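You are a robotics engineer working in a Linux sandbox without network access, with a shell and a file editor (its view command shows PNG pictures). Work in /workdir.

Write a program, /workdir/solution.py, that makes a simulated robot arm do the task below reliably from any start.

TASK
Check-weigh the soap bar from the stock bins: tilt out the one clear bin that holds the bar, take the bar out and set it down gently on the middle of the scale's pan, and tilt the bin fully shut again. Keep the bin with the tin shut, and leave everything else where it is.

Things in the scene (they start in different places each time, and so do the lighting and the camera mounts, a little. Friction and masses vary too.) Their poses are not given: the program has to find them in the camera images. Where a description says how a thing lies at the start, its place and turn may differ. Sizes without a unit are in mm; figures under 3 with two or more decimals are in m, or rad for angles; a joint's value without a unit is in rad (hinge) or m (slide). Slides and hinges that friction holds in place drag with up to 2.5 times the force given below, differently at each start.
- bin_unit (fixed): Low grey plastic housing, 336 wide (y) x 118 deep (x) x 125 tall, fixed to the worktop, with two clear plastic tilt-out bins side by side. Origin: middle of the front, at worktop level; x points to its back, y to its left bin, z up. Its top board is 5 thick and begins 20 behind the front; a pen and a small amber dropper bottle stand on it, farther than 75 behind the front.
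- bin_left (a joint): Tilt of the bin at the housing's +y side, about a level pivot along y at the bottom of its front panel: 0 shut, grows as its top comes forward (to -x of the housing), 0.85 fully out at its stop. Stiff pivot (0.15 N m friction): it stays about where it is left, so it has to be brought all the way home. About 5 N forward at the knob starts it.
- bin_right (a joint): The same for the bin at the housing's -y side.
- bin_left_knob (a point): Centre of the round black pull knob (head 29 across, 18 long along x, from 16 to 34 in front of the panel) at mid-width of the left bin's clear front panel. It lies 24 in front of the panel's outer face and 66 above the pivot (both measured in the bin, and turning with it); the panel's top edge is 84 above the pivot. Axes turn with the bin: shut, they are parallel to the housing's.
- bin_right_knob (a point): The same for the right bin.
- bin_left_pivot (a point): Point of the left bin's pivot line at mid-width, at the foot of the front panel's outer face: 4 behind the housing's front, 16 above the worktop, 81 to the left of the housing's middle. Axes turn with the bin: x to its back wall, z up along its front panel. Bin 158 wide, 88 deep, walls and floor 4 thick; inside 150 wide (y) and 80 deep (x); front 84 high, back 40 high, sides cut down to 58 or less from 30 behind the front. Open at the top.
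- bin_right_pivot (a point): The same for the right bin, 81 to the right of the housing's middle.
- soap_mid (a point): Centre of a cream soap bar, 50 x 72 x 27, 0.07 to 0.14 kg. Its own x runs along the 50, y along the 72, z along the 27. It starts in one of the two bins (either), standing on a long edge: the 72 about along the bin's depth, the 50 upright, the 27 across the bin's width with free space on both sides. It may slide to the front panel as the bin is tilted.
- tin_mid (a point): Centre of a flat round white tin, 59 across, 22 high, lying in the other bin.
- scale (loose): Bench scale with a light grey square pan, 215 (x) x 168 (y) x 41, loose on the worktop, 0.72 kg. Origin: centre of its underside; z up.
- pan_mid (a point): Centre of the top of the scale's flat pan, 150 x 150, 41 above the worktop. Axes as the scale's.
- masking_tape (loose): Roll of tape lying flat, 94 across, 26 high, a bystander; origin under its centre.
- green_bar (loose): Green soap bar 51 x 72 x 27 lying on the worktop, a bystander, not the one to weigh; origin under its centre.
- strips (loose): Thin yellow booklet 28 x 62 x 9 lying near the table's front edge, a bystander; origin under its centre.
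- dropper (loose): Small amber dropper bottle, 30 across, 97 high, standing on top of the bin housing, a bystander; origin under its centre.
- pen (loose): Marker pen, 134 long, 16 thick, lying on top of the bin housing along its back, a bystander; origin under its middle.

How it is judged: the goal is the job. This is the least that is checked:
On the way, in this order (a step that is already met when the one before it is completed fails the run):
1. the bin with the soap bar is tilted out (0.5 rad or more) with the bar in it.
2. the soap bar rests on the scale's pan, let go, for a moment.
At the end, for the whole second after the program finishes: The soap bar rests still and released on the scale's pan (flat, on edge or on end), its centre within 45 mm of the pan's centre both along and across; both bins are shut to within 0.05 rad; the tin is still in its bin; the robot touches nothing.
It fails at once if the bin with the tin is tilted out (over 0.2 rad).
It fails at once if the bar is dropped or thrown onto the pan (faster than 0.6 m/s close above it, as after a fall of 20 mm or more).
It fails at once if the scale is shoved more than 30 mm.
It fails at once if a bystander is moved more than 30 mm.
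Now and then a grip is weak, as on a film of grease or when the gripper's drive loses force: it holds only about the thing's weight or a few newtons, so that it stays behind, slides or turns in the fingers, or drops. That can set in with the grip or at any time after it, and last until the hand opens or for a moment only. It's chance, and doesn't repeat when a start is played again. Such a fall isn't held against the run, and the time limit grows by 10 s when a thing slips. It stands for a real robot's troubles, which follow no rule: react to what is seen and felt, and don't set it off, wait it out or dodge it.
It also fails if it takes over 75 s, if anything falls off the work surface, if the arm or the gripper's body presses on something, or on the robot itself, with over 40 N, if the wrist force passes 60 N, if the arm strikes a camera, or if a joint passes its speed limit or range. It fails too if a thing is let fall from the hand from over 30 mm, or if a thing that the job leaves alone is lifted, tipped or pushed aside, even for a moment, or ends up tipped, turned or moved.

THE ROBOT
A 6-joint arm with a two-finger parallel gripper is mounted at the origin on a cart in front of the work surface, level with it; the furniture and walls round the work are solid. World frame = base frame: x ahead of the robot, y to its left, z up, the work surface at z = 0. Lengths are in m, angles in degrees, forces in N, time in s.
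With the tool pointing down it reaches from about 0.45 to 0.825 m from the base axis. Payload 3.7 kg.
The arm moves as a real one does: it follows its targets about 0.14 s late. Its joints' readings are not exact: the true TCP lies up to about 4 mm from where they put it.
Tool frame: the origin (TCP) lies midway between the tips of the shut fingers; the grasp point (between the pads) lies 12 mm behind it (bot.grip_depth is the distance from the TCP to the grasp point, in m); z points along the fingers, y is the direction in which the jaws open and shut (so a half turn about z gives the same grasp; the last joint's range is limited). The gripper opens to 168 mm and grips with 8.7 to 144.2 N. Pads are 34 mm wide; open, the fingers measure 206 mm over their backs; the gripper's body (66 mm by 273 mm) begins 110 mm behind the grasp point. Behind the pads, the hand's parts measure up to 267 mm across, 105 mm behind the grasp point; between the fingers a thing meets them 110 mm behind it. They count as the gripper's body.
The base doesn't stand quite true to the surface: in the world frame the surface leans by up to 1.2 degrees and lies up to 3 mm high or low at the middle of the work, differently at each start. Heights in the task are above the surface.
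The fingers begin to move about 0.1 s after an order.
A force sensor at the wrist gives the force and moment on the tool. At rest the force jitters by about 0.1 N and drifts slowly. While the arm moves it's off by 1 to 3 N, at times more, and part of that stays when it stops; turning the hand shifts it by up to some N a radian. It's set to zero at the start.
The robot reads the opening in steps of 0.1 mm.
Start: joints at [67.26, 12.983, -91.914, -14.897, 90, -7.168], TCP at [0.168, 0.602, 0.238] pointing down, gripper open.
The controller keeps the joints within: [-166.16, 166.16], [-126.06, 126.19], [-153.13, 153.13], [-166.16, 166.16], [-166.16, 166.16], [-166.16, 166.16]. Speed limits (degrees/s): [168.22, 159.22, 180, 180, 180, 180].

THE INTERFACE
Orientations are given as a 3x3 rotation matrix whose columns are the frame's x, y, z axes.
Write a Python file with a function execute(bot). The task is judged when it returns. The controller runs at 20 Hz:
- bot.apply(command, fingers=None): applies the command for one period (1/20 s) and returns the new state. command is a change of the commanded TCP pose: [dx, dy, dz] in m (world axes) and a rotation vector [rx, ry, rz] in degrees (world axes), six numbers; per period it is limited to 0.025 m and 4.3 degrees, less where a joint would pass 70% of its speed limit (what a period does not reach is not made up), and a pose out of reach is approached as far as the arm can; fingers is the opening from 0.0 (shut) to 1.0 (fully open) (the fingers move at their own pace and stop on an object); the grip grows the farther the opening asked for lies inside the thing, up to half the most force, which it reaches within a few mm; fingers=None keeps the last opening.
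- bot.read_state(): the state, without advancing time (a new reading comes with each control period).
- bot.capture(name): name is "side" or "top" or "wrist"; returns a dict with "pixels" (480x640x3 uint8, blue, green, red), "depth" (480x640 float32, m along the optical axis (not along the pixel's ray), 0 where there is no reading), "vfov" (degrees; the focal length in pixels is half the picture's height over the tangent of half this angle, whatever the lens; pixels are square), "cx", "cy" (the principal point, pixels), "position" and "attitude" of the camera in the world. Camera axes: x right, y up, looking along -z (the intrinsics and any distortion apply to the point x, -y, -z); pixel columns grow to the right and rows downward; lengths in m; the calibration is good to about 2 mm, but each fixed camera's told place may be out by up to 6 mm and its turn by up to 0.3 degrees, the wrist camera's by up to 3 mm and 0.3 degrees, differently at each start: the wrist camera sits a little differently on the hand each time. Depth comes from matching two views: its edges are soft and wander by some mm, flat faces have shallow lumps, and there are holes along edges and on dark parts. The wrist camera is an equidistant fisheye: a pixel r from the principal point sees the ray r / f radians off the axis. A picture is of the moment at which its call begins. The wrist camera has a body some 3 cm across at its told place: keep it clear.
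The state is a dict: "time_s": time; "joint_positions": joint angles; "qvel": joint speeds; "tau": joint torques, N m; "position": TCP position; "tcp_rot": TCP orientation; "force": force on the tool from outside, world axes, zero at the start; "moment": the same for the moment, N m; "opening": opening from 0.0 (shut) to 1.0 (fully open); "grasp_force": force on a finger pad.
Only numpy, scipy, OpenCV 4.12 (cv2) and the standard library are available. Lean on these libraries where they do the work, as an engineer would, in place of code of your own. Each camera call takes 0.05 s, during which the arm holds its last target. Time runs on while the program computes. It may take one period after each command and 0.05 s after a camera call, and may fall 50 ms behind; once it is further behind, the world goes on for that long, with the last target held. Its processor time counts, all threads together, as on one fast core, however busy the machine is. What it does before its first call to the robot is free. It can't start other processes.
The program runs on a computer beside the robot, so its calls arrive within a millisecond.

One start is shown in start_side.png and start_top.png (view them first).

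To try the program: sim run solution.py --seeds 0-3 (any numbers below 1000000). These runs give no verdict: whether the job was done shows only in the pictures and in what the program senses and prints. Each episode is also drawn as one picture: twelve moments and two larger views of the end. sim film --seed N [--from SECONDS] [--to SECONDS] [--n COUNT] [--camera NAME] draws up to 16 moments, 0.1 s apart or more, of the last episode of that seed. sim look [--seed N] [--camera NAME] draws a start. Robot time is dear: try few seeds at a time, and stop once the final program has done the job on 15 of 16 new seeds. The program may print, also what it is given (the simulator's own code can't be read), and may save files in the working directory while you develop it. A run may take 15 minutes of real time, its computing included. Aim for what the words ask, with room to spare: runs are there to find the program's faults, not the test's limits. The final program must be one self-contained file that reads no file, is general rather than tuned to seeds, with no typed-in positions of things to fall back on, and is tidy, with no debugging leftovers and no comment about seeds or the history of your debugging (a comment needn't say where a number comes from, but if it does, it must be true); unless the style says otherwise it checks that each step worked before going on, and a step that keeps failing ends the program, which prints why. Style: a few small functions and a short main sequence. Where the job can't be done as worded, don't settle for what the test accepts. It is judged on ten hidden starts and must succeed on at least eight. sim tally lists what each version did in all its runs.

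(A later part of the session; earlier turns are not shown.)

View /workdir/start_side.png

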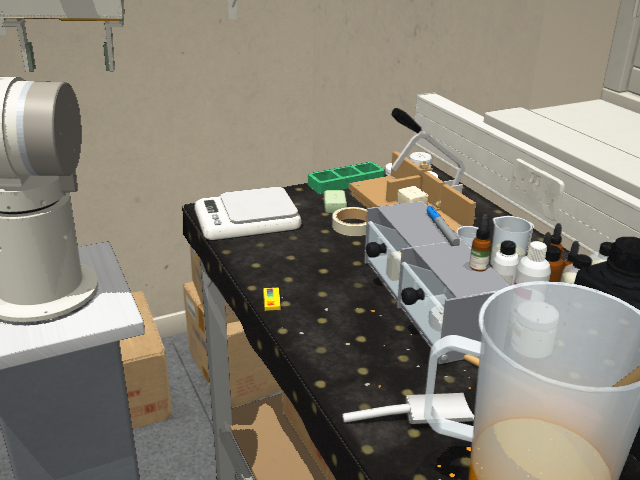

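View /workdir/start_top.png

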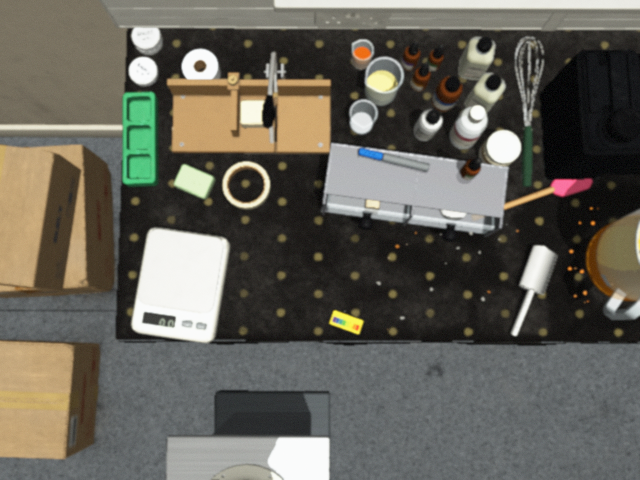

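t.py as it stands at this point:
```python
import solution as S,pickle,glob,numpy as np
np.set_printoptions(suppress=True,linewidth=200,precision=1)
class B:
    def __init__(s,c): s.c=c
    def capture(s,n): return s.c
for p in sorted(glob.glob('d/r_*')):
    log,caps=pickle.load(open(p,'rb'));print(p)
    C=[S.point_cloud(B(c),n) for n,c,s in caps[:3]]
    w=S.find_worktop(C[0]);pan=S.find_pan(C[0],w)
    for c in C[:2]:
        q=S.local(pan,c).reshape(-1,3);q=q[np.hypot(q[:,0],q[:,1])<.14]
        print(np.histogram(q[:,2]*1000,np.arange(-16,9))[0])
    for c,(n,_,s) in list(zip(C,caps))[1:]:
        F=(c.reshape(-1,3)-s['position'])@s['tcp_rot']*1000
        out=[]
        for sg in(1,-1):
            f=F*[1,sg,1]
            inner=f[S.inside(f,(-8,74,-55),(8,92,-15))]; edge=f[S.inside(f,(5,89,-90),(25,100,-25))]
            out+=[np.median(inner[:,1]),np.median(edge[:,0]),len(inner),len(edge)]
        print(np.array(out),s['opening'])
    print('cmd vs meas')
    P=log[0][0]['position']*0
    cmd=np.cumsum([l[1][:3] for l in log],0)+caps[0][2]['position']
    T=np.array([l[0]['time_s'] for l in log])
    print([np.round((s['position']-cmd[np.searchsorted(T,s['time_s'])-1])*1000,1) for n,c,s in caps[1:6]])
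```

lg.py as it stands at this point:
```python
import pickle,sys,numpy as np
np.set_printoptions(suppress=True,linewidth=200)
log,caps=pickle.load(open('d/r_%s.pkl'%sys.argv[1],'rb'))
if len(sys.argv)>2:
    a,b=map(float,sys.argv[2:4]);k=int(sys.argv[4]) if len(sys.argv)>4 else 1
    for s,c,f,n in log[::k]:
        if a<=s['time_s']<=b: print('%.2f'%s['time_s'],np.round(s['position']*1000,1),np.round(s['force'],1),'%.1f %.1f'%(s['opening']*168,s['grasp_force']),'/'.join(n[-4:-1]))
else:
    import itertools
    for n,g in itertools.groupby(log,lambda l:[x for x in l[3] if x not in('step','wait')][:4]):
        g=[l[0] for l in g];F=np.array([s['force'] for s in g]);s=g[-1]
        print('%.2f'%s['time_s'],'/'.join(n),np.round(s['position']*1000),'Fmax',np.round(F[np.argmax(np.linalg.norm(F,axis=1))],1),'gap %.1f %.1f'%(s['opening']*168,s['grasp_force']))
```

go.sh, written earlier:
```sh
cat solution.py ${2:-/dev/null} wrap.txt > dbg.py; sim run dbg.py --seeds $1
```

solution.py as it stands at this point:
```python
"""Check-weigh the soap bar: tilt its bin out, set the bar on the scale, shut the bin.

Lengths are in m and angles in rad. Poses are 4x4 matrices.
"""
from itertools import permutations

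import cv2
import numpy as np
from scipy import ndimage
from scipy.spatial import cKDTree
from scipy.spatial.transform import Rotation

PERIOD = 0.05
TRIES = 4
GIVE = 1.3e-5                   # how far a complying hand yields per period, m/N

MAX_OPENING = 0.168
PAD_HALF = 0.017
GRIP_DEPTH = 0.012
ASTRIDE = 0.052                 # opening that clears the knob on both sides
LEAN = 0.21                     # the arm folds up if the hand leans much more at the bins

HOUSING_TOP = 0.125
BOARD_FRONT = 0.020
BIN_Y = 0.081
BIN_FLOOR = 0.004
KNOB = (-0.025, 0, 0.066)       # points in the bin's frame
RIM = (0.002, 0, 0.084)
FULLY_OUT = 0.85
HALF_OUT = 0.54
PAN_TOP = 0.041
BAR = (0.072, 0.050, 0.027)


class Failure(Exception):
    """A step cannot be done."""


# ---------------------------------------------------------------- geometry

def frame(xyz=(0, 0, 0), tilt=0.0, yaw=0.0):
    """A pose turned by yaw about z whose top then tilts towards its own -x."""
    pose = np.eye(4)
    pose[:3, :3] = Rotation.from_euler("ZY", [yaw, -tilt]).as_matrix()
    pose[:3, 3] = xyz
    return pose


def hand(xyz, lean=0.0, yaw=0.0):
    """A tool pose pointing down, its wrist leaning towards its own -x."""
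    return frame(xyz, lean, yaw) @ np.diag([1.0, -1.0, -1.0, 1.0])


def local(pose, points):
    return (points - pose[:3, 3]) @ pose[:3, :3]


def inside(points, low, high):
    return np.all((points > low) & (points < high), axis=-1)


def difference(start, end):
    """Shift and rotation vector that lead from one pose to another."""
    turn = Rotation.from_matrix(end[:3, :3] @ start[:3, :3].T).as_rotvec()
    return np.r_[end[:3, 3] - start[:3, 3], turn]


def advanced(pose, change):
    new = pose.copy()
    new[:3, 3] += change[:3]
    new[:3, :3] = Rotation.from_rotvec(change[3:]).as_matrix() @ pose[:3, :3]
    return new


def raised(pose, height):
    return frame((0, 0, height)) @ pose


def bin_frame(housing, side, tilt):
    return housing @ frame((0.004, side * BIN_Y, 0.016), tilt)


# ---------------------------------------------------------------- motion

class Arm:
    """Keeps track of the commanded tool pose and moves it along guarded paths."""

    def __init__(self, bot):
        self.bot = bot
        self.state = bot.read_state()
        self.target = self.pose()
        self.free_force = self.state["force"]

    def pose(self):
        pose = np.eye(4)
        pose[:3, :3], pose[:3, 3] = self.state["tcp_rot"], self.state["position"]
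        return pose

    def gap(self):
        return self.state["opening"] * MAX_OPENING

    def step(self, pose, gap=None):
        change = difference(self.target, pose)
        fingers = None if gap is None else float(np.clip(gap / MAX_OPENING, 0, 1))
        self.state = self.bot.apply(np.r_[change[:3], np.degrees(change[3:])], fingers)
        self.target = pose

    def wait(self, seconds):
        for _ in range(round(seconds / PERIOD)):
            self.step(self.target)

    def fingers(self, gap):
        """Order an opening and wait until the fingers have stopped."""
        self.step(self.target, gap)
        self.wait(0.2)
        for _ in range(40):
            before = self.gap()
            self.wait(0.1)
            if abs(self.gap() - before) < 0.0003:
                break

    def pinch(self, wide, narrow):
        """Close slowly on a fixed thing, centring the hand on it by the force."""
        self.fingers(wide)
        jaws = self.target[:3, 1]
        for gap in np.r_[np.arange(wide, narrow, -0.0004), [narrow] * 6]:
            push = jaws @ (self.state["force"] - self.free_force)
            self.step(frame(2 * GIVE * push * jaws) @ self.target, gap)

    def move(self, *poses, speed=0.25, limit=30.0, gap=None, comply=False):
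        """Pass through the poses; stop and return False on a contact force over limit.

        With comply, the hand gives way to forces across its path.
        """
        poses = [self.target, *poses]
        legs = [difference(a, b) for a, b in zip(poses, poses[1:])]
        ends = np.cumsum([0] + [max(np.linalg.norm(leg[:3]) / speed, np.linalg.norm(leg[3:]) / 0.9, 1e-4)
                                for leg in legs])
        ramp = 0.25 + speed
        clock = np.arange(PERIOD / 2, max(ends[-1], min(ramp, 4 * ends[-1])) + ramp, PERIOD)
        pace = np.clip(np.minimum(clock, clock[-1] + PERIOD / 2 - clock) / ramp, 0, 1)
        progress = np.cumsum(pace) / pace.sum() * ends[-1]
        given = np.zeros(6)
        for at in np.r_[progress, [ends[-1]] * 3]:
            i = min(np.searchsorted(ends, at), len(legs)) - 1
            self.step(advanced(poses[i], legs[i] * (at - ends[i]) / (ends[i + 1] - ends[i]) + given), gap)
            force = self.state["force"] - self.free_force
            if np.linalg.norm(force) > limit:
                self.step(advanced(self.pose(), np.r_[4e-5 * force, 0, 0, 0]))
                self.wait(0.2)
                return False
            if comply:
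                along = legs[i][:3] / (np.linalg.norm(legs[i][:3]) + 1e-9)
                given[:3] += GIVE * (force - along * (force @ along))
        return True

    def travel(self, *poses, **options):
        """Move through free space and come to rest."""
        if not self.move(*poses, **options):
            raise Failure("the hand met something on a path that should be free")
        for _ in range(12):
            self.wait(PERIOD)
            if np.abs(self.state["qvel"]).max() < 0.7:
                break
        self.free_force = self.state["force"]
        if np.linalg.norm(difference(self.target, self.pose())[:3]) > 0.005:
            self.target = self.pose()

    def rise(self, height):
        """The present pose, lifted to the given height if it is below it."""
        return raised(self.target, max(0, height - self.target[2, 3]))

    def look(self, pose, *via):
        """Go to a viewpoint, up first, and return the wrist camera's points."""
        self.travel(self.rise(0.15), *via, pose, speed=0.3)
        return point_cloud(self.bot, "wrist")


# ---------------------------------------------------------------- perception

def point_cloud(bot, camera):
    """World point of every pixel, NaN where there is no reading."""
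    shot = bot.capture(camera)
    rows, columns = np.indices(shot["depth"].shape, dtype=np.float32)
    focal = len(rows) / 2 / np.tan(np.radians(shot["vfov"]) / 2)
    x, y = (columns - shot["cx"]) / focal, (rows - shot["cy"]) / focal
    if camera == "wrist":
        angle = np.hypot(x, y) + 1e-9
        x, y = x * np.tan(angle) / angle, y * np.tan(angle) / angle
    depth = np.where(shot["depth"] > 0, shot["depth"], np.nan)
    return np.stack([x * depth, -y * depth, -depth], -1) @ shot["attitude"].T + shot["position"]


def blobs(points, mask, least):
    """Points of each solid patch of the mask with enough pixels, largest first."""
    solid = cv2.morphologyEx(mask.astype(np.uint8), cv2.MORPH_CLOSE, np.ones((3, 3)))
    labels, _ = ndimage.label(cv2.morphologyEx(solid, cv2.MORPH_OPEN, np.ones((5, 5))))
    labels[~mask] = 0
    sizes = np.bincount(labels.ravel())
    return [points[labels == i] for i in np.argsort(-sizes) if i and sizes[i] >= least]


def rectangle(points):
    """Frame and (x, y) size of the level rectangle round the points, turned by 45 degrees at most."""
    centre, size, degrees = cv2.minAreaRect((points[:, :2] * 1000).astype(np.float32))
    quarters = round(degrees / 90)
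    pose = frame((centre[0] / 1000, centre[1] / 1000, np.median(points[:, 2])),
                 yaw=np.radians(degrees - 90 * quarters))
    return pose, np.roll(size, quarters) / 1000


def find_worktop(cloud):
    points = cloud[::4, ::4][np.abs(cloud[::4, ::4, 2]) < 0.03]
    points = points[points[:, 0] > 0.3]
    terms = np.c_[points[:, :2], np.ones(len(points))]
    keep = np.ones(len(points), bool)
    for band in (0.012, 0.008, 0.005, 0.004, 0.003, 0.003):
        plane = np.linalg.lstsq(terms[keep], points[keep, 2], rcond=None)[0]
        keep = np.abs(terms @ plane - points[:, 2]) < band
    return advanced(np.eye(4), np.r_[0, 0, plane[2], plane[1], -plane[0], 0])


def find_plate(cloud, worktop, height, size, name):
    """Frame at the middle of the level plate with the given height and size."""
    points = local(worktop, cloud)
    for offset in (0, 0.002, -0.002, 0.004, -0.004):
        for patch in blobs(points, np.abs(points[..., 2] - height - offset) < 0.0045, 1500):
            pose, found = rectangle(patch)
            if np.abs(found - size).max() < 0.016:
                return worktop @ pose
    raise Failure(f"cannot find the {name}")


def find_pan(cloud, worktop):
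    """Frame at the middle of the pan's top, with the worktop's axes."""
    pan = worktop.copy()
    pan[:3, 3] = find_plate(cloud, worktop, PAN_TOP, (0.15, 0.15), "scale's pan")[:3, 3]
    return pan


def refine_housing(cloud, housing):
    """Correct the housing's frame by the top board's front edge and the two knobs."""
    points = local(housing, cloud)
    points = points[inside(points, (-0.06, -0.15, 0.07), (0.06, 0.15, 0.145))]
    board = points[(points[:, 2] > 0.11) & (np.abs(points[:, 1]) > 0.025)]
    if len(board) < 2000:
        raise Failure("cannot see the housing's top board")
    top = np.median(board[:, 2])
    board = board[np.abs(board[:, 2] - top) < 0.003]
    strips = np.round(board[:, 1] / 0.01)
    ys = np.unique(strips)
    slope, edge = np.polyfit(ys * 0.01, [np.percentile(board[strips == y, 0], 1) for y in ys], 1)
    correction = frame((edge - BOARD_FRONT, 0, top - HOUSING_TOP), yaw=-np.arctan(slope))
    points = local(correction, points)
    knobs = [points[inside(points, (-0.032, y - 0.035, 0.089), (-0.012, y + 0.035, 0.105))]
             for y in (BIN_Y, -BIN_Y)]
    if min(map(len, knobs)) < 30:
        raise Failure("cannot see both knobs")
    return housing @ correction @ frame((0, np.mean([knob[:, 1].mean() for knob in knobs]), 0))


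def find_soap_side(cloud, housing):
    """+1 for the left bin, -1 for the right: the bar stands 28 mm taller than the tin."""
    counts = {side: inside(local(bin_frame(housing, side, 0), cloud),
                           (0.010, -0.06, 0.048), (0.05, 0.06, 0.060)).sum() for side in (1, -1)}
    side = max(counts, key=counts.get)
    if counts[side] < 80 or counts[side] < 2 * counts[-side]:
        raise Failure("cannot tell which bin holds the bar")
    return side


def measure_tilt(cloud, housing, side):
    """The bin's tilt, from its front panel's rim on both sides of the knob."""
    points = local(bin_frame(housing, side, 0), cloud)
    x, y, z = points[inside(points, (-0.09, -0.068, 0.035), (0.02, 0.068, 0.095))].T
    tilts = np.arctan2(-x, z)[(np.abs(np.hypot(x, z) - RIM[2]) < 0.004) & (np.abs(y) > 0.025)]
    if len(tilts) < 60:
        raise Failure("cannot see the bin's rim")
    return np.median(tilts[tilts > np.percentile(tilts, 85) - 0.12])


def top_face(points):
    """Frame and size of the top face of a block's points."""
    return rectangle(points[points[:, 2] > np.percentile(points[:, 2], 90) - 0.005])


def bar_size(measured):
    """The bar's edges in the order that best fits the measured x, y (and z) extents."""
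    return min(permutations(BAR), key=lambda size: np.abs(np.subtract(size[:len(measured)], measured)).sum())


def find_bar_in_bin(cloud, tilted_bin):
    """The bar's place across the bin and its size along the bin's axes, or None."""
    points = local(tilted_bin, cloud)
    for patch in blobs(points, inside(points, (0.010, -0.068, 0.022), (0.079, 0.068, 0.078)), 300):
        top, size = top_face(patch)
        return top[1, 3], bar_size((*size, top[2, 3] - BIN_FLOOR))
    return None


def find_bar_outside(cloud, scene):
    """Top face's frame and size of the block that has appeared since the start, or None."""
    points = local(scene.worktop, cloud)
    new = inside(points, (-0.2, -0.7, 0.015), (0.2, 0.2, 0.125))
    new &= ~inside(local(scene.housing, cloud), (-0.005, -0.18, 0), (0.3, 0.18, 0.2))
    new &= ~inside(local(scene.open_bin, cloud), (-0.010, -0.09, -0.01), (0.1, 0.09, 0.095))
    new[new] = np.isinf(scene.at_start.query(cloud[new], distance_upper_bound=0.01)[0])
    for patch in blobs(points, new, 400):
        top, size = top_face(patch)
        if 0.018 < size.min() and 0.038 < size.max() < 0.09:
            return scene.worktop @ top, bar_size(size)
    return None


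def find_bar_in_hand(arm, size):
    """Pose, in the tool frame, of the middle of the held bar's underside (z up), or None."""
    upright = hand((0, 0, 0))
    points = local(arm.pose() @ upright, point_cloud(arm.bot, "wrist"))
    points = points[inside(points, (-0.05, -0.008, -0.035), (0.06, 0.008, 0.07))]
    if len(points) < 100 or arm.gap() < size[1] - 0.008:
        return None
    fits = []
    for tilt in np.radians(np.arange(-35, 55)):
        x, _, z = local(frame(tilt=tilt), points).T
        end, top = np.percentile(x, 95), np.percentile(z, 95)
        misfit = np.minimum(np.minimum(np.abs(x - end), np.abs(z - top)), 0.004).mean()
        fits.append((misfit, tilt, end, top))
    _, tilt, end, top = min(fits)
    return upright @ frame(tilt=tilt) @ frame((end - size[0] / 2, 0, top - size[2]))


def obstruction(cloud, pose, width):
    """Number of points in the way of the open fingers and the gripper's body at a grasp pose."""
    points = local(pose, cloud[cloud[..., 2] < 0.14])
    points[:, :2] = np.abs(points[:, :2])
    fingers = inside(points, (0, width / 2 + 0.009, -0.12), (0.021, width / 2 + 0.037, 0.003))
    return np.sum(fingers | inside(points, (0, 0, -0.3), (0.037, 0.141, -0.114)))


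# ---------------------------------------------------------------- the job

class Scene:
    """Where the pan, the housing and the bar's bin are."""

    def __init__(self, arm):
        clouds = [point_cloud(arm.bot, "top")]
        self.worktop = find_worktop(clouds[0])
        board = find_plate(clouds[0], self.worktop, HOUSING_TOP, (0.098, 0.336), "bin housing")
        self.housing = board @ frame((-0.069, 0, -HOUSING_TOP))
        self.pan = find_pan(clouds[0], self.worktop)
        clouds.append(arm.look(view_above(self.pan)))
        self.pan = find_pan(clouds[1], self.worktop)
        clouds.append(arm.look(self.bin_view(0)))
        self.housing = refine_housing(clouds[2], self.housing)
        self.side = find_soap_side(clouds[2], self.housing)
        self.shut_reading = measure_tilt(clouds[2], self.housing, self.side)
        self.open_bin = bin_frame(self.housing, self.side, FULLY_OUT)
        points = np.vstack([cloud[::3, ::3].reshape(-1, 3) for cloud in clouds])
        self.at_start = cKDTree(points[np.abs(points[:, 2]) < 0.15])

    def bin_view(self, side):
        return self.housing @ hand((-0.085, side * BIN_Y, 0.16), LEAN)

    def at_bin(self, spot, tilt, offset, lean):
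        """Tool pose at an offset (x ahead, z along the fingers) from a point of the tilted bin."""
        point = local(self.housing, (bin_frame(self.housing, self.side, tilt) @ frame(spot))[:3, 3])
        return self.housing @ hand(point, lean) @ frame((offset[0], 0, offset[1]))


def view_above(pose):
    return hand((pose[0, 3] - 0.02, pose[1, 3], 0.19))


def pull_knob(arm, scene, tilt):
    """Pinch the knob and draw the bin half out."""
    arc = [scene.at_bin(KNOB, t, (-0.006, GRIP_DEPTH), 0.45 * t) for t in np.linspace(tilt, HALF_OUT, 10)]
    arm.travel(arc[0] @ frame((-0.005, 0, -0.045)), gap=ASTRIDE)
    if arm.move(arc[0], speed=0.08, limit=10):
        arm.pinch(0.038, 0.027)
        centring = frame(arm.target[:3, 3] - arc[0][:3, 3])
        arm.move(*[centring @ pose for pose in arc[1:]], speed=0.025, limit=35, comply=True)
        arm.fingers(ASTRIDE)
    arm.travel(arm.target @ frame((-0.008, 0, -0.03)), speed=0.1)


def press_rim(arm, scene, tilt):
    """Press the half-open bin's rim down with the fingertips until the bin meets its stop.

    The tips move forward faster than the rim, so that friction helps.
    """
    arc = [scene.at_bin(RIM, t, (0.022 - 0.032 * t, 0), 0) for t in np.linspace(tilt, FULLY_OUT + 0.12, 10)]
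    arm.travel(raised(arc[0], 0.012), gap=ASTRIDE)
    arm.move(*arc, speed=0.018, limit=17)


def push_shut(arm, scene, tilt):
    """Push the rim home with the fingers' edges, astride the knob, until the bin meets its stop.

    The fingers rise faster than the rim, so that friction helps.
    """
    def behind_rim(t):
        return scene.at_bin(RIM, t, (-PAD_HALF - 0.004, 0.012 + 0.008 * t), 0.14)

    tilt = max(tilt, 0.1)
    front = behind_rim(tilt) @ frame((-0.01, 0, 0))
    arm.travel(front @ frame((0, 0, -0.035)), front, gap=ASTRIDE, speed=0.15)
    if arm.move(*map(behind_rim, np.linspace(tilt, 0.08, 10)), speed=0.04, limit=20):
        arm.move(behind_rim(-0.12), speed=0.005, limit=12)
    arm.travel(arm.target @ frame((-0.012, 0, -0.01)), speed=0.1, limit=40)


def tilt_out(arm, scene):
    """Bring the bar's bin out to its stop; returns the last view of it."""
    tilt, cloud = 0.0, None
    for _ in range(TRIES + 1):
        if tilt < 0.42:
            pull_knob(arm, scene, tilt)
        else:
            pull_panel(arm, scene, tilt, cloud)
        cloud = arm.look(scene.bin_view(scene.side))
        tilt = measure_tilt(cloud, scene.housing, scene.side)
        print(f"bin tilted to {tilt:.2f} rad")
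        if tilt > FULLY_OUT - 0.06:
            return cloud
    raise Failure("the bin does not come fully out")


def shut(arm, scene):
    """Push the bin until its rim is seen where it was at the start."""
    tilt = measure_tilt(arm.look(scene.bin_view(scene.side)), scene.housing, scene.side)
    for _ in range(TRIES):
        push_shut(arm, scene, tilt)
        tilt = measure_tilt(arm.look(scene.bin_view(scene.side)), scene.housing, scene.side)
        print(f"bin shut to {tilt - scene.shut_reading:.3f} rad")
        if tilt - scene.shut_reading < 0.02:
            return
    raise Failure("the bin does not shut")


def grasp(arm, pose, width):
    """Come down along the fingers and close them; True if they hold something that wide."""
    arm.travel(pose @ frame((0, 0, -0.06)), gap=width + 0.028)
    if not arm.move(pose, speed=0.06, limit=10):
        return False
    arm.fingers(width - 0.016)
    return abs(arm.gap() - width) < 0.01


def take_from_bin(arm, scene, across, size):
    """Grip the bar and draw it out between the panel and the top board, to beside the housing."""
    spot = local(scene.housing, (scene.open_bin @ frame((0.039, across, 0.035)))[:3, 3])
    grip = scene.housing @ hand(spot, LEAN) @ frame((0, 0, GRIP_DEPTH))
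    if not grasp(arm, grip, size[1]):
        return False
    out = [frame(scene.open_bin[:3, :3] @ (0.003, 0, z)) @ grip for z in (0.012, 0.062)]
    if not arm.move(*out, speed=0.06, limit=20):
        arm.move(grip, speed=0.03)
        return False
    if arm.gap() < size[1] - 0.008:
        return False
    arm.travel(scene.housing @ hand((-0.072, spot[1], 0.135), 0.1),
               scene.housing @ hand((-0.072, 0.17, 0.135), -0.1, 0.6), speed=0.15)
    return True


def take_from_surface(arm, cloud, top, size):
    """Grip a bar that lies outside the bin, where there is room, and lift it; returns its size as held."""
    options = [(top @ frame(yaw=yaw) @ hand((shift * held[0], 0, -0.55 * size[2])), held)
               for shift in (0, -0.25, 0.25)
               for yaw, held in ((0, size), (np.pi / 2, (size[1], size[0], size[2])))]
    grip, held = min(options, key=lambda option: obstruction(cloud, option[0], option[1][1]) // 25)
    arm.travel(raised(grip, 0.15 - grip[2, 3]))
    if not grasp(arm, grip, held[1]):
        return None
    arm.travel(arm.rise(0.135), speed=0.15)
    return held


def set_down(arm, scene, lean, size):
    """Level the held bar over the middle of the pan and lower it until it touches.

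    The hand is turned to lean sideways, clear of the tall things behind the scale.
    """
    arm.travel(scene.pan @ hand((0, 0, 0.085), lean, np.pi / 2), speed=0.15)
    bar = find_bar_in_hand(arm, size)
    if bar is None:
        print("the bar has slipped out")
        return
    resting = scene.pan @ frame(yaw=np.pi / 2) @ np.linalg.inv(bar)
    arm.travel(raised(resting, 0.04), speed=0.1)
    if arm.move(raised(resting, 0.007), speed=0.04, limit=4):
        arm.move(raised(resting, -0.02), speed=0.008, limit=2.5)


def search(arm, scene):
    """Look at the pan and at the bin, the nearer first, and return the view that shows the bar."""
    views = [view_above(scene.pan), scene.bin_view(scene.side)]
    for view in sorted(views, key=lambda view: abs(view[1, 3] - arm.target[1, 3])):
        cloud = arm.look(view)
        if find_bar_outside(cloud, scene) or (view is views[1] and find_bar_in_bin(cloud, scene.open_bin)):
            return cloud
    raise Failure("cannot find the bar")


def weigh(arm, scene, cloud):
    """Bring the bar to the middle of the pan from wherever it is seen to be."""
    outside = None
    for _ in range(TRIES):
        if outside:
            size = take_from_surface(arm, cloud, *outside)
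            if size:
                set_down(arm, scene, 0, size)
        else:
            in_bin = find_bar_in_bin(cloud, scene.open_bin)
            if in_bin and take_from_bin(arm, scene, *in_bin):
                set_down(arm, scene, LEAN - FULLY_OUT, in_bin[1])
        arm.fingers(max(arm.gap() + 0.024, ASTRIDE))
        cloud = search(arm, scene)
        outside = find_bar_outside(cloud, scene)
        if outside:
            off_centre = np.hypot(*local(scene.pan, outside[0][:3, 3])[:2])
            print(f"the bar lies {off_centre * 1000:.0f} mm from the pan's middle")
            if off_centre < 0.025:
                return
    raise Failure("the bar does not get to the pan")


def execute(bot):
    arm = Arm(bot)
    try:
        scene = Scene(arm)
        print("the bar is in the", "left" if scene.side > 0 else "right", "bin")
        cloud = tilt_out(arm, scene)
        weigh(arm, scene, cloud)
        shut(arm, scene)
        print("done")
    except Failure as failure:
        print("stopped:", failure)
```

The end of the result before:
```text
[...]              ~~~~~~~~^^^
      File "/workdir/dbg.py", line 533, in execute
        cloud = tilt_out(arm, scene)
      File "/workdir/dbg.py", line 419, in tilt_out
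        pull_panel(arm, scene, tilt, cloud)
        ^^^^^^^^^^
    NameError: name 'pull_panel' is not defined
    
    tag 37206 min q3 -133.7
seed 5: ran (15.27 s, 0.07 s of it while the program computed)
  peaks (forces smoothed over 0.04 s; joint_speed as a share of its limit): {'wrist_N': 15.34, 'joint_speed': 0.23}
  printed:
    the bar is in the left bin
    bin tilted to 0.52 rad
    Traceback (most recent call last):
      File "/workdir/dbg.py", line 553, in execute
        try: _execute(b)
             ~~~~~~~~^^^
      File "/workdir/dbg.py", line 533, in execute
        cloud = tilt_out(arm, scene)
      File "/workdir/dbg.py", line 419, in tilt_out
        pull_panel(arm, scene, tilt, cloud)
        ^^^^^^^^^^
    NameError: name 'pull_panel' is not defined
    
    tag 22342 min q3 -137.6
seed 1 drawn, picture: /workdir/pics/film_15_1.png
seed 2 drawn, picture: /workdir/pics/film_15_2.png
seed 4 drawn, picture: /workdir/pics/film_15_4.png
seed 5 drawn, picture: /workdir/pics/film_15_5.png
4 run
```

```bash
cd /workdir; head -9 ed.py > edh.py; tail -3 edh.py; (cat edh.py; echo 'rep0=rep; rep=lambda a,b:None'; tail -n +9 ed2.py) > ed3.py; python3 ed3.py; grep -n "def \|top_camera_error =" solution.py | wc -l; grep -n "press_rim\|pull_panel\|find_bar_in_bin" solution.py
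cat > t.py <<'E'
import solution as S,pickle,glob,numpy as np,time
np.set_printoptions(suppress=True,linewidth=200,precision=3)
class A:
    def __init__(s,caps): s.c=list(caps); s.bot=s
    def capture(s,n): return s.c.pop(0)[1]
    def look(s,p): return S.point_cloud(s,'wrist')
for p in sorted(glob.glob('d/r_*')):
    log,caps=pickle.load(open(p,'rb'))
    try:
        a=A(caps);sc=S.Scene(a);c=S.point_cloud(A(caps[2:]),'wrist')
        print(p,sc.side,[int(S.inside(S.local(S.bin_frame(sc.housing,k,0),c),(0.010,-0.06,0.048),(0.05,0.06,0.060)).sum()) for k in(1,-1)],round(sc.shut_reading,3),sc.housing[:3,3],sc.pan[:3,3],end=' ')
        c=a.look(0);t=S.measure_tilt(c,sc.housing,sc.side);print(round(t,2),S.find_bar_in_bin(c,S.bin_frame(sc.housing,sc.side,t)))
    except Exception as e: print(p,repr(e))
E
python3 t.py
```

```text
    global s
    i=s.index(a);j=s.index(b,i) if b else len(s)
    s=s[:i]+new+s[j:]
52
292:def find_bar_in_bin(cloud, tilted_bin):
392:def pull_panel(arm, scene, tilt, cloud):
394:    bar = find_bar_in_bin(cloud, bin_frame(scene.housing, scene.side, tilt))
429:            pull_panel(arm, scene, tilt, cloud)
510:        if find_bar_outside(cloud, scene) or (view is views[1] and find_bar_in_bin(cloud, scene.open_bin)):
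524:            in_bin = find_bar_in_bin(cloud, scene.open_bin)
d/r_22342.pkl 1 [532, 14] 0.024 [ 0.577 -0.249 -0.008] [0.484 0.099 0.037] 0.52 (np.float64(-0.0030851545333862303), (0.072, 0.027, 0.05))
d/r_37206.pkl -1 [16, 524] 0.024 [ 0.581 -0.273 -0.003] [0.461 0.076 0.037] 0.53 (np.float64(0.0009157352447509765), (0.072, 0.027, 0.05))
d/r_58039.pkl -1 [20, 502] 0.024 [ 0.565 -0.294 -0.001] [0.467 0.132 0.044] 0.48 (np.float64(0.010105438232421875), (0.05, 0.027, 0.072))
d/r_63356.pkl IndexError('pop from empty list')
d/r_83055.pkl -1 [11, 484] 0.026 [ 0.559 -0.232 -0.004] [0.475 0.126 0.037] 0.51 (np.float64(-0.01163451862335205), (0.05, 0.027, 0.072))
d/r_83845.pkl -1 [20, 505] 0.027 [ 0.542 -0.297 -0.006] [0.447 0.026 0.035] 0.49 (np.float64(-0.008390105247497559), (0.072, 0.027, 0.05))
```

```bash
cd /workdir; cat edh.py - > ed4.py <<'E'
rep('''best fits the measured x, y (and z) extents."""
    return min(permutations(BAR), key=lambda size: np.abs(np.subtract(size[:len(measured)], measured)).sum())''','''best fits the measured extents (NaN where unknown)."""
    return min(permutations(BAR), key=lambda size: np.nansum(np.abs(np.subtract(size, measured))))''')
rep('bar_size((*size, top[2, 3] - BIN_FLOOR))','bar_size((np.nan, size[1], top[2, 3] - BIN_FLOOR))')
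rep('bar_size(size)\n','bar_size((*size, np.nan))\n')
rep('0.068, 0.078)','0.068, 0.082)')
open('solution.py','w').write(s)
E
python3 ed4.py; bash go.sh 1,2,4,5
```

```text
seed 1: ran (49.13 s, 0.23 s of it while the program computed)
  peaks (forces smoothed over 0.04 s; joint_speed as a share of its limit): {'wrist_N': 17.87, 'joint_speed': 0.26}
  printed:
    the bar is in the right bin
    bin tilted to 0.51 rad
    bin tilted to 0.81 rad
    the bar lies 6 mm from the pan's middle
    bin shut to 0.000 rad
    done
    tag 83055 min q3 -134.9
seed 2: ran (48.98 s, 0.23 s of it while the program computed)
  peaks (forces smoothed over 0.04 s; joint_speed as a share of its limit): {'wrist_N': 20.67, 'joint_speed': 0.3}
  printed:
    the bar is in the right bin
    bin tilted to 0.51 rad
    bin tilted to 0.82 rad
    the bar lies 6 mm from the pan's middle
    bin shut to -0.002 rad
    done
    tag 63356 min q3 -133.8
seed 4: ran (48.49 s, 0.24 s of it while the program computed)
  peaks (forces smoothed over 0.04 s; joint_speed as a share of its limit): {'wrist_N': 17.65, 'joint_speed': 0.28}
  printed:
    the bar is in the right bin
    bin tilted to 0.53 rad
    bin tilted to 0.82 rad
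    the bar lies 4 mm from the pan's middle
    bin shut to 0.001 rad
    done
    tag 37206 min q3 -133.6
seed 5: ran (60.28 s, 0.23 s of it while the program computed)
  peaks (forces smoothed over 0.04 s; joint_speed as a share of its limit): {'wrist_N': 32.53, 'joint_speed': 0.32}
  printed:
    the bar is in the left bin
    bin tilted to 0.52 rad
    bin tilted to 0.82 rad
    the bar lies 1 mm from the pan's middle
    bin shut to 0.773 rad
    bin shut to 0.743 rad
    bin shut to 0.702 rad
    bin shut to 0.005 rad
    done
    tag 22342 min q3 -137.6
seed 1 drawn, picture: /workdir/pics/film_19_1.png
seed 2 drawn, picture: /workdir/pics/film_19_2.png
seed 4 drawn, picture: /workdir/pics/film_19_4.png
seed 5 drawn, picture: /workdir/pics/film_19_5.png
4 run
```

```bash
cd /workdir; python3 lg.py 22342;  python3 lg.py 22342 40.5 43 1; python3 lg.py 63356 | tail -32
```

View /workdir/pics/film_19_5.png

```text
2.70 __init__/look/travel/move [465.  99. 190.] Fmax [ 2.8 -0.4  2. ] gap 168.0 0.0
2.75 __init__/look/travel [466.  99. 191.] Fmax [ 0.3 -0.4 -0.2] gap 168.0 0.0
4.65 __init__/look/travel/move [ 488. -238.  152.] Fmax [0.2 1.  3. ] gap 168.0 0.0
4.70 __init__/look/travel [ 488. -238.  153.] Fmax [ 0.5 -0.3  0.3] gap 168.0 0.0
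5.97 tilt_out/pull_knob/travel/move [ 555. -166.  108.] Fmax [ 2.4 -0.2 -1.1] gap 52.0 0.0
6.07 tilt_out/pull_knob/travel [ 555. -166.  108.] Fmax [ 0.6 -0.4  0. ] gap 52.0 0.0
7.12 tilt_out/pull_knob/move [ 560. -166.   64.] Fmax [1.7 0.3 0.5] gap 52.0 0.0
7.57 tilt_out/pull_knob/pinch/fingers [ 561. -166.   64.] Fmax [ 0.6 -0.7 -0.1] gap 38.1 0.0
9.27 tilt_out/pull_knob/pinch [ 560. -167.   63.] Fmax [ 3.8 -7.  -3.1] gap 27.6 26.8
11.17 tilt_out/pull_knob/move [ 534. -163.   41.] Fmax [12.6 -3.8 -4.9] gap 27.6 26.7
11.72 tilt_out/pull_knob/fingers [ 533. -163.   40.] Fmax [15.4 -5.  -8.7] gap 52.0 0.0
12.57 tilt_out/pull_knob/travel/move [ 518. -162.   68.] Fmax [ 1.9 -0.2 -0.1] gap 52.0 0.0
12.62 tilt_out/pull_knob/travel [ 518. -162.   68.] Fmax [ 0.4 -0.4  0. ] gap 52.0 0.0
13.87 tilt_out/look/travel/move [ 504. -160.  154.] Fmax [-0.1 -0.2  2.6] gap 52.0 0.0
13.97 tilt_out/look/travel [ 503. -160.  153.] Fmax [ 0.4 -0.3  0.5] gap 52.0 0.0
15.17 tilt_out/pull_panel/travel/move [ 574. -171.  108.] Fmax [ 1.7 -0.6 -0.9] gap 52.0 0.0
15.22 tilt_out/pull_panel/travel [ 575. -172.  108.] Fmax [-0.3 -0.4  0.3] gap 52.0 0.0
18.77 tilt_out/pull_panel/move [ 556. -168.   64.] Fmax [ 2.7  0.9 18.7] gap 52.0 1.3
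19.52 tilt_out/pull_panel/travel/move [ 558. -169.   75.] Fmax [ 5.  -2.2  0.6] gap 52.0 0.0
19.57 tilt_out/pull_panel/travel [ 558. -168.   75.] Fmax [ 0.7 -0.4  0.1] gap 52.0 0.0
20.82 tilt_out/look/travel/move [ 504. -160.  155.] Fmax [ 3.  -0.6  3.6] gap 52.0 0.0
20.92 tilt_out/look/travel [ 504. -160.  154.] Fmax [ 0.6 -0.3  0.2] gap 52.0 0.0
22.17 weigh/take_from_bin/grasp/travel [ 580. -170.  109.] Fmax [ 2.5  0.1 -0.1] gap 55.0 0.0
23.62 weigh/take_from_bin/grasp/move [ 593. -171.   50.] Fmax [ 0.5 -1.2  0.5] gap 55.0 0.0
24.07 weigh/take_from_bin/grasp/fingers [ 593. -171.   50.] Fmax [ 0.1 -0.7  0.1] gap 26.8 72.1
25.57 weigh/take_from_bin/move [ 549. -166.   93.] Fmax [ 1.1  0.1 -2.6] gap 26.8 72.1
27.12 weigh/take_from_bin/travel/move [527. -73. 130.] Fmax [ 4.7 -0.6  1. ] gap 26.8 72.1
27.22 weigh/take_from_bin/travel [527. -74. 130.] Fmax [ 0.6 -0.3 -0.9] gap 26.8 72.1
29.12 weigh/set_down/travel/move [484.  98. 123.] Fmax [-3.3  0.4 -1.6] gap 26.8 72.1
29.22 weigh/set_down/travel [484.  98. 123.] Fmax [ 0.4 -0.1 -1. ] gap 26.8 72.1
30.12 weigh/set_down/travel/move [484.  91.  97.] Fmax [-0.8  0.2 -2.1] gap 26.8 72.1
30.17 weigh/set_down/travel [484.  91.  97.] Fmax [ 0.4 -0.  -1. ] gap 26.8 72.1
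32.72 weigh/set_down/move [484.  91.  58.] Fmax [-1.   0.5  7.9] gap 26.8 72.1
33.27 weigh/fingers [484.  92.  59.] Fmax [ 0.2 -0.2 -0.7] gap 52.0 0.0
36.22 weigh/search/look/travel [464. 100. 191.] Fmax [0.3 0.2 6. ] gap 52.0 0.0
37.97 shut/look/travel/move [ 502. -159.  153.] Fmax [ 0.6 -2.3 -0.9] gap 52.0 0.0
38.07 shut/look/travel [ 503. -159.  154.] Fmax [ 0.5 -0.  -0.1] gap 52.0 0.0
39.37 shut/push_shut/travel/move [ 503. -158.   45.] Fmax [-0.5 -2.5  0.8] gap 52.0 0.0
39.47 shut/push_shut/travel [ 504. -158.   46.] Fmax [ 0.3 -0.9  0.3] gap 52.0 0.0
40.27 shut/push_shut/move [ 513. -159.   49.] Fmax [-32.2   8.9  23.7] gap 52.0 0.0
41.12 shut/push_shut/travel/move [ 499. -157.   57.] Fmax [1.  0.7 0.1] gap 52.0 0.0
41.17 shut/push_shut/travel [ 499. -157.   57.] Fmax [ 0.7 -0.2  0.1] gap 52.0 0.0
42.42 shut/look/travel/move [ 502. -160.  153.] Fmax [ 0.9 -0.2  3.8] gap 52.0 0.0
42.57 shut/look/travel [ 503. -160.  153.] Fmax [-0.2 -0.5  0.1] gap 52.0 0.0
43.87 shut/push_shut/travel/move [ 504. -158.   46.] Fmax [ 1.8 -1.4 -1.4] gap 52.0 0.0
43.97 shut/push_shut/travel [ 505. -158.   47.] Fmax [ 0.4 -0.3  0.6] gap 52.0 0.0
44.77 shut/push_shut/move [ 515. -159.   50.] Fmax [-22.    5.1  14.3] gap 52.0 0.0
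45.62 shut/push_shut/travel/move [ 501. -158.   58.] Fmax [ 0.7 -0.4  0.8] gap 52.0 0.0
45.67 shut/push_shut/travel [ 501. -158.   58.] Fmax [ 0.2 -0.6 -0. ] gap 52.0 0.0
46.92 shut/look/travel/move [ 502. -160.  153.] Fmax [1.8 0.5 4.2] gap 52.0 0.0
47.07 shut/look/travel [ 503. -160.  153.] Fmax [ 0.3 -0.4  0.1] gap 52.0 0.0
48.37 shut/push_shut/travel/move [ 506. -158.   48.] Fmax [ 1.7  0.3 -0.8] gap 52.0 0.0
48.47 shut/push_shut/travel [ 507. -159.   49.] Fmax [-0.1 -0.7 -0. ] gap 52.0 0.0
49.27 shut/push_shut/move [ 517. -160.   52.] Fmax [-19.7   4.7  12.6] gap 52.0 0.0
50.12 shut/push_shut/travel/move [ 503. -158.   60.] Fmax [ 0.6 -0.3  1. ] gap 52.0 0.0
50.17 shut/push_shut/travel [ 503. -158.   60.] Fmax [ 0.  -0.3  0.1] gap 52.0 0.0
51.42 shut/look/travel/move [ 502. -160.  152.] Fmax [ 0.3 -0.6  3.2] gap 52.0 0.0
51.57 shut/look/travel [ 503. -160.  153.] Fmax [ 0.2 -0.2 -0.2] gap 52.0 0.0
52.87 shut/push_shut/travel/move [ 508. -158.   51.] Fmax [-0.8 -1.  -2. ] gap 52.0 0.0
52.97 shut/push_shut/travel [ 509. -159.   52.] Fmax [-0.  -0.4 -0.5] gap 52.0 0.0
56.62 shut/push_shut/move [ 573. -168.   78.] Fmax [-19.6   5.4  11. ] gap 52.0 1.8
57.47 shut/push_shut/travel/move [ 560. -166.   87.] Fmax [-3.1 -0.5 -2.6] gap 52.0 0.0
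57.52 shut/push_shut/travel [ 559. -166.   87.] Fmax [ 0.2 -0.2  0.1] gap 52.0 0.0
58.77 shut/look/travel/move [ 504. -160.  155.] Fmax [ 2.  -1.6  4.7] gap 52.0 0.0
58.87 shut/look/travel [ 504. -160.  154.] Fmax [-0.  -0.5  0.4] gap 52.0 0.0
40.52 [ 511.2 -158.6   49. ] [ 0.5 -0.4 -0. ] 52.0 0.0 push_shut/travel/move
40.57 [ 510.5 -158.6   49.6] [ 0.5 -0.5  0.7] 52.0 0.0 push_shut/travel/move
40.62 [ 509.5 -158.5   50.4] [ 0.5 -0.1 -0. ] 52.0 0.0 push_shut/travel/move
40.67 [ 508.  -158.4   51.2] [1.  0.7 0.1] 52.0 0.0 push_shut/travel/move
40.72 [ 506.5 -158.2   52.2] [ 0.6 -0.9  0.2] 52.0 0.0 push_shut/travel/move
40.77 [ 504.9 -158.1   53.5] [ 0.7 -0.6  0.3] 52.0 0.0 push_shut/travel/move
40.82 [ 503.5 -158.    54.7] [-0.2 -0.4  0.8] 52.0 0.0 push_shut/travel/move
40.87 [ 502.3 -158.    55.8] [ 0.4 -0.7  0.7] 52.0 0.0 push_shut/travel/move
40.92 [ 501.3 -157.9   56.6] [-0.  -0.5  0.8] 52.0 0.0 push_shut/travel/move
40.97 [ 500.5 -157.8   57.1] [ 0.3 -1.   0.4] 52.0 0.0 push_shut/travel/move
41.02 [ 499.9 -157.7   57.3] [ 0.3 -0.9  0.3] 52.0 0.0 push_shut/travel/move
41.07 [ 499.5 -157.6   57.3] [ 0.2 -0.5  0.6] 52.0 0.0 push_shut/travel/move
41.12 [ 499.2 -157.5   57.2] [ 0.2 -0.3  0.6] 52.0 0.0 push_shut/travel/move
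41.17 [ 499.1 -157.4   57. ] [ 0.7 -0.2  0.1] 52.0 0.0 push_shut/travel/wait
41.22 [ 499.  -157.4   57. ] [ 0.5 -0.2  0.2] 52.0 0.0 look/travel/move
41.27 [ 498.9 -157.3   56.8] [ 0.8 -0.4 -0. ] 52.0 0.0 look/travel/move
41.32 [ 498.5 -157.1   56.7] [ 0.7 -0.7  0. ] 52.0 0.0 look/travel/move
41.37 [ 497.9 -156.8   57.1] [ 0.1 -0.8 -0.1] 52.0 0.0 look/travel/move
41.42 [ 497.3 -156.4   58.2] [-0.1  0.2 -1.1] 52.0 0.0 look/travel/move
41.47 [ 497.  -156.3   60.8] [ 0.6  0.5 -1.7] 52.0 0.0 look/travel/move
41.52 [ 497.1 -156.3   64.7] [ 0.5 -1.3 -1. ] 52.0 0.0 look/travel/move
41.57 [ 497.4 -156.5   69.9] [ 0.7 -1.6 -1.1] 52.0 0.0 look/travel/move
41.62 [ 497.6 -156.6   75.8] [-0.3 -0.9 -0.4] 52.0 0.0 look/travel/move
41.67 [ 497.7 -156.6   82.6] [ 0.1 -1.  -1.3] 52.0 0.0 look/travel/move
41.72 [ 497.7 -156.7   90.3] [-0.1 -0.5 -0.5] 52.0 0.0 look/travel/move
41.77 [ 497.8 -156.7   98.9] [ 0.3 -0.8 -1.1] 52.0 0.0 look/travel/move
41.82 [ 498.  -156.8  108.5] [ 0.6 -0.2 -0.9] 52.0 0.0 look/travel/move
41.87 [ 498.4 -157.1  118.9] [0.2 0.5 0.2] 52.0 0.0 look/travel/move
41.92 [ 499.  -157.3  129.3] [1.  0.1 1.3] 52.0 0.0 look/travel/move
41.97 [ 499.6 -157.6  139. ] [ 0.1 -0.5 -0.3] 52.0 0.0 look/travel/move
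42.02 [ 501.1 -158.1  147.8] [-0.3 -0.3  3.5] 52.0 0.0 look/travel/move
42.07 [ 502.8 -158.7  153.7] [ 0.9 -0.2  3.8] 52.0 0.0 look/travel/move
42.12 [ 503.2 -159.1  155.5] [ 0.5 -0.8  2.9] 52.0 0.0 look/travel/move
42.17 [ 502.5 -159.2  154.4] [-1.1 -0.6  0.9] 52.0 0.0 look/travel/move
42.22 [ 501.8 -159.3  153. ] [-0.3 -0.8 -0.6] 52.0 0.0 look/travel/move
42.27 [ 501.5 -159.5  152.2] [-0.5 -0.1 -1. ] 52.0 0.0 look/travel/move
42.32 [ 501.7 -159.7  152.1] [-0.4 -0.6 -0.3] 52.0 0.0 look/travel/move
42.37 [ 502.  -159.9  152.2] [-0.1 -0.5 -0.3] 52.0 0.0 look/travel/move
42.42 [ 502.4 -160.   152.6] [ 0.2 -0.5 -0.4] 52.0 0.0 look/travel/move
42.47 [ 502.7 -160.   152.9] [ 0.1 -0.4 -0.3] 52.0 0.0 look/travel/wait
42.52 [ 502.9 -160.   153.2] [-0.2 -0.5  0.1] 52.0 0.0 look/travel/wait
42.57 [ 503.  -160.1  153.3] [ 0.  -0.4  0.1] 52.0 0.0 look/travel/wait
42.67 [ 503.  -160.   153.3] [-0.  -0.5 -0. ] 52.0 0.0 push_shut/travel/move
42.72 [ 503.  -160.1  153.3] [ 0.1 -0.3  0. ] 52.0 0.0 push_shut/travel/move
42.77 [ 503.2 -160.1  153.3] [-0.1 -0.3  0.3] 52.0 0.0 push_shut/travel/move
42.82 [ 503.4 -160.3  152.9] [-0.3 -0.3  0.8] 52.0 0.0 push_shut/travel/move
42.87 [ 503.6 -160.3  151.4] [-0.2 -0.1  0.4] 52.0 0.0 push_shut/travel/move
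42.92 [ 503.6 -160.3  148.8] [ 0.5 -0.3  1.6] 52.0 0.0 push_shut/travel/move
42.97 [ 503.4 -160.2  144.9] [-0.6  0.8  1.1] 52.0 0.0 push_shut/travel/move
12.72 tilt_out/pull_knob/travel [ 465. -362.   66.] Fmax [-0.1 -0.4  0.1] gap 52.0 0.0
13.97 tilt_out/look/travel/move [ 450. -359.  152.] Fmax [ 1.3 -1.3  3. ] gap 52.0 0.0
14.02 tilt_out/look/travel [ 450. -359.  152.] Fmax [-0.5 -0.5 -0.5] gap 52.0 0.0
15.22 tilt_out/pull_panel/travel/move [ 523. -368.  107.] Fmax [-1.8  0.7  1.1] gap 52.0 0.0
15.27 tilt_out/pull_panel/travel [ 523. -368.  107.] Fmax [-0.3 -0.3  0. ] gap 52.0 0.0
18.87 tilt_out/pull_panel/move [ 505. -364.   65.] Fmax [ 8.4  1.2 15.5] gap 52.0 0.0
19.62 tilt_out/pull_panel/travel/move [ 507. -364.   76.] Fmax [-0.2 -0.8 -0.1] gap 52.0 0.0
19.67 tilt_out/pull_panel/travel [ 507. -364.   75.] Fmax [-0.3 -0.2 -0.2] gap 52.0 0.0
20.92 tilt_out/look/travel/move [ 451. -359.  152.] Fmax [ 1.8 -0.5  4.2] gap 52.0 0.0
20.97 tilt_out/look/travel [ 450. -359.  152.] Fmax [ 0.1 -0.4  0.1] gap 52.0 0.0
22.22 weigh/take_from_bin/grasp/travel [ 528. -366.  107.] Fmax [-1.3 -1.3  1.4] gap 55.0 0.0
23.67 weigh/take_from_bin/grasp/move [ 541. -368.   49.] Fmax [-0.1 -0.7  1.3] gap 55.0 0.0
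24.12 weigh/take_from_bin/grasp/fingers [ 541. -368.   49.] Fmax [-0.7 -0.2  0.4] gap 26.8 72.1
25.62 weigh/take_from_bin/move [ 497. -361.   92.] Fmax [-0.8 -0.5 -2. ] gap 26.8 72.1
28.12 weigh/take_from_bin/travel/move [ 507. -114.  130.] Fmax [-3.1 -3.2  0.5] gap 26.8 72.1
28.17 weigh/take_from_bin/travel [ 507. -114.  130.] Fmax [ 0.  -0.2 -1.2] gap 26.8 72.1
30.12 weigh/set_down/travel/move [472.   9. 122.] Fmax [-0.8  0.8 -2.9] gap 26.8 72.1
30.22 weigh/set_down/travel [472.   9. 122.] Fmax [-0.1  0.2 -1.1] gap 26.8 72.1
31.12 weigh/set_down/travel/move [472.   3.  97.] Fmax [-0.2 -1.  -1.6] gap 26.8 72.1
31.22 weigh/set_down/travel [473.   3.  97.] Fmax [-0.1 -0.1 -1.1] gap 26.8 72.1
33.52 weigh/set_down/move [472.   3.  60.] Fmax [-1.2  1.6  7.9] gap 26.8 72.1
34.07 weigh/fingers [473.   3.  61.] Fmax [-0.4  0.1 -1. ] gap 52.0 0.0
37.02 weigh/search/look/travel [453.  11. 191.] Fmax [0.6 0.5 4.4] gap 52.0 0.0
39.12 shut/look/travel/move [ 449. -358.  151.] Fmax [0.2 0.3 3.4] gap 52.0 0.0
39.17 shut/look/travel [ 450. -358.  152.] Fmax [-0.3  0.  -0.2] gap 52.0 0.0
40.47 shut/push_shut/travel/move [ 451. -357.   43.] Fmax [-0.5 -0.7 -1.8] gap 52.0 0.0
40.57 shut/push_shut/travel [ 451. -357.   44.] Fmax [-0.5 -0.2  0. ] gap 52.0 0.0
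45.32 shut/push_shut/move [ 523. -370.   77.] Fmax [-17.7   6.   12.8] gap 52.0 1.0
46.17 shut/push_shut/travel/move [ 510. -368.   86.] Fmax [-2.2 -1.1 -0.9] gap 52.0 0.0
46.22 shut/push_shut/travel [ 510. -368.   86.] Fmax [-0.  -0.2 -0.3] gap 52.0 0.0
47.47 shut/look/travel/move [ 450. -360.  153.] Fmax [ 4.2 -1.7  3.6] gap 52.0 0.0
47.57 shut/look/travel [ 450. -359.  152.] Fmax [-0.7 -0.2 -0.1] gap 52.0 0.0
```

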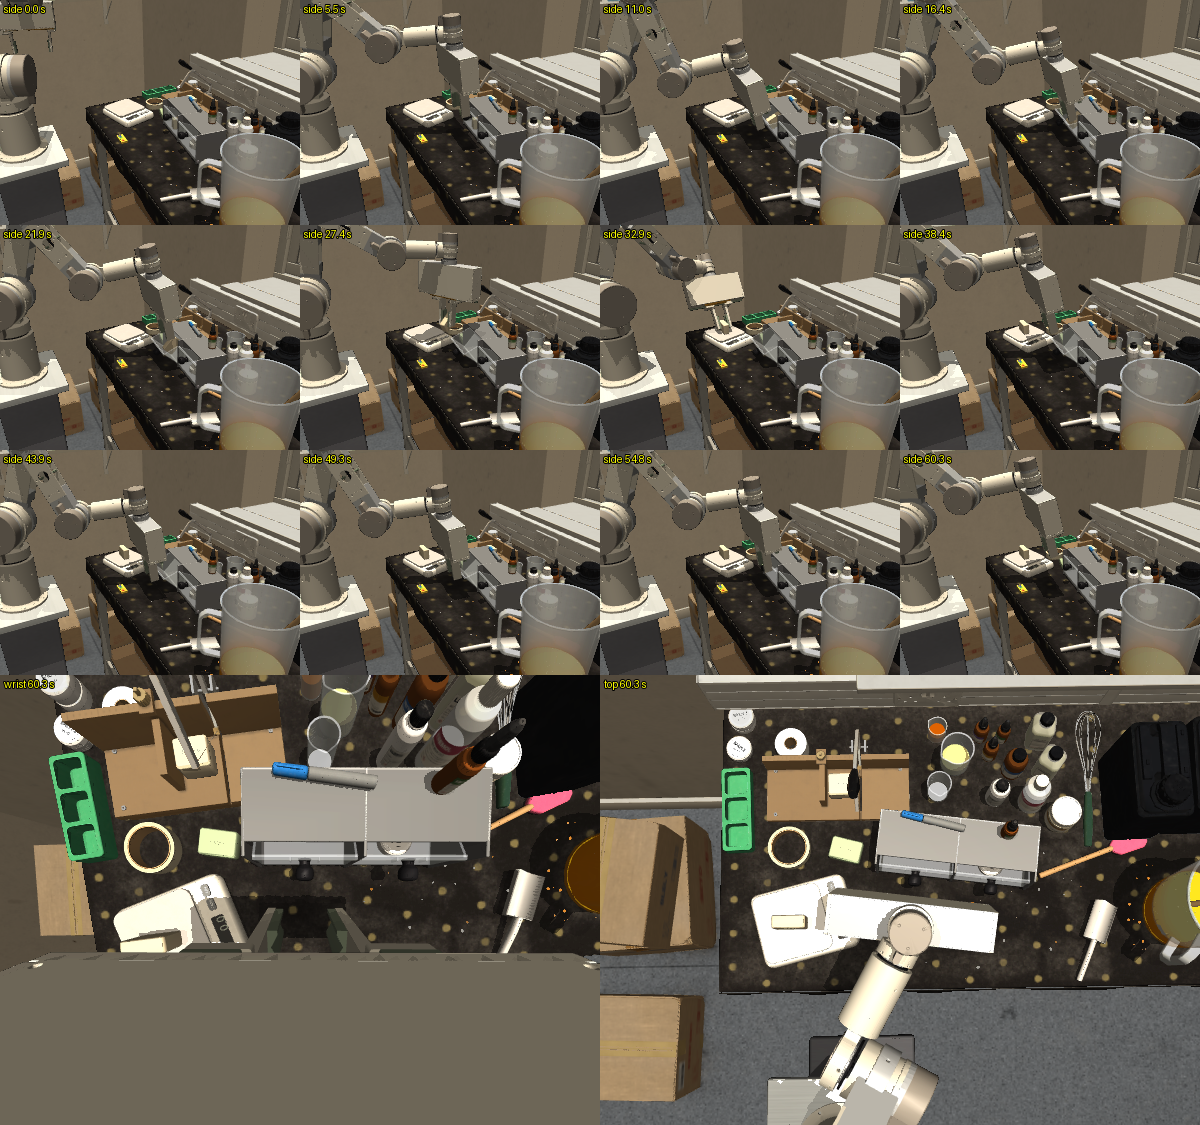

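```bash
cd /workdir; cat edh.py - > ed5.py <<'E'
rep('0.012 + 0.008 * t','0.009 + 0.006 * t')
between('    tilt = max(tilt, 0.1)','        arm.move(behind_rim(-0.12)','''    arc = [behind_rim(t) for t in np.linspace(tilt + 0.22, 0.08, 12)]
    arm.travel(arc[0] @ frame((0, 0, -0.045)), arc[0], gap=ASTRIDE, speed=0.15)
    if arm.move(*arc[1:], speed=0.04, limit=20, comply=True):
''')
rep('''        arm.move(behind_rim(-0.12), speed=0.005, limit=12)''','''        arm.move(arm.target @ frame((0.017, 0, 0)), speed=0.005, limit=12)''')
rep('The fingers rise faster than the rim, so that friction helps.','The fingers come along the rim\'s arc and rise a little faster than it, or friction would jam it.')
open('solution.py','w').write(s)
E
python3 ed5.py; bash go.sh 5-10 | grep -v drawn
```

```text
seed 5: ran (47.34 s, 0.24 s of it while the program computed)
  peaks (forces smoothed over 0.04 s; joint_speed as a share of its limit): {'wrist_N': 18.38, 'joint_speed': 0.32}
  printed:
    the bar is in the left bin
    bin tilted to 0.52 rad
    bin tilted to 0.82 rad
    the bar lies 1 mm from the pan's middle
    bin shut to 0.004 rad
    done
    tag 22342 min q3 -137.6
seed 6: ran (48.22 s, 0.22 s of it while the program computed)
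  peaks (forces smoothed over 0.04 s; joint_speed as a share of its limit): {'wrist_N': 17.39, 'joint_speed': 0.31}
  printed:
    the bar is in the left bin
    bin tilted to 0.49 rad
    bin tilted to 0.81 rad
    the bar lies 2 mm from the pan's middle
    bin shut to -0.004 rad
    done
    tag 98756 min q3 -137.1
seed 7: ran (48.97 s, 0.22 s of it while the program computed)
  peaks (forces smoothed over 0.04 s; joint_speed as a share of its limit): {'wrist_N': 18.02, 'joint_speed': 0.27}
  printed:
    the bar is in the right bin
    bin tilted to 0.51 rad
    bin tilted to 0.81 rad
    the bar lies 4 mm from the pan's middle
    bin shut to 0.001 rad
    done
    tag 33143 min q3 -137.2
seed 8: ran (47.87 s, 0.27 s of it while the program computed)
  peaks (forces smoothed over 0.04 s; joint_speed as a share of its limit): {'wrist_N': 18.77, 'joint_speed': 0.33}
  printed:
    the bar is in the left bin
    bin tilted to 0.51 rad
    bin tilted to 0.82 rad
    the bar lies 5 mm from the pan's middle
    bin shut to 0.004 rad
    done
    tag 04543 min q3 -143.8
seed 9: ran (48.28 s, 0.23 s of it while the program computed)
  peaks (forces smoothed over 0.04 s; joint_speed as a share of its limit): {'wrist_N': 18.15, 'joint_speed': 0.3}
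  printed:
    the bar is in the left bin
    bin tilted to 0.51 rad
    bin tilted to 0.81 rad
    the bar lies 1 mm from the pan's middle
    bin shut to -0.003 rad
    done
    tag 84672 min q3 -134.8
seed 10: ran (49.24 s, 0.24 s of it while the program computed)
  peaks (forces smoothed over 0.04 s; joint_speed as a share of its limit): {'wrist_N': 16.7, 'joint_speed': 0.3}
  printed:
    the bar is in the right bin
    bin tilted to 0.52 rad
    bin tilted to 0.81 rad
    the bar lies 8 mm from the pan's middle
    bin shut to 0.000 rad
    done
    tag 37957 min q3 -131.7
6 run
```

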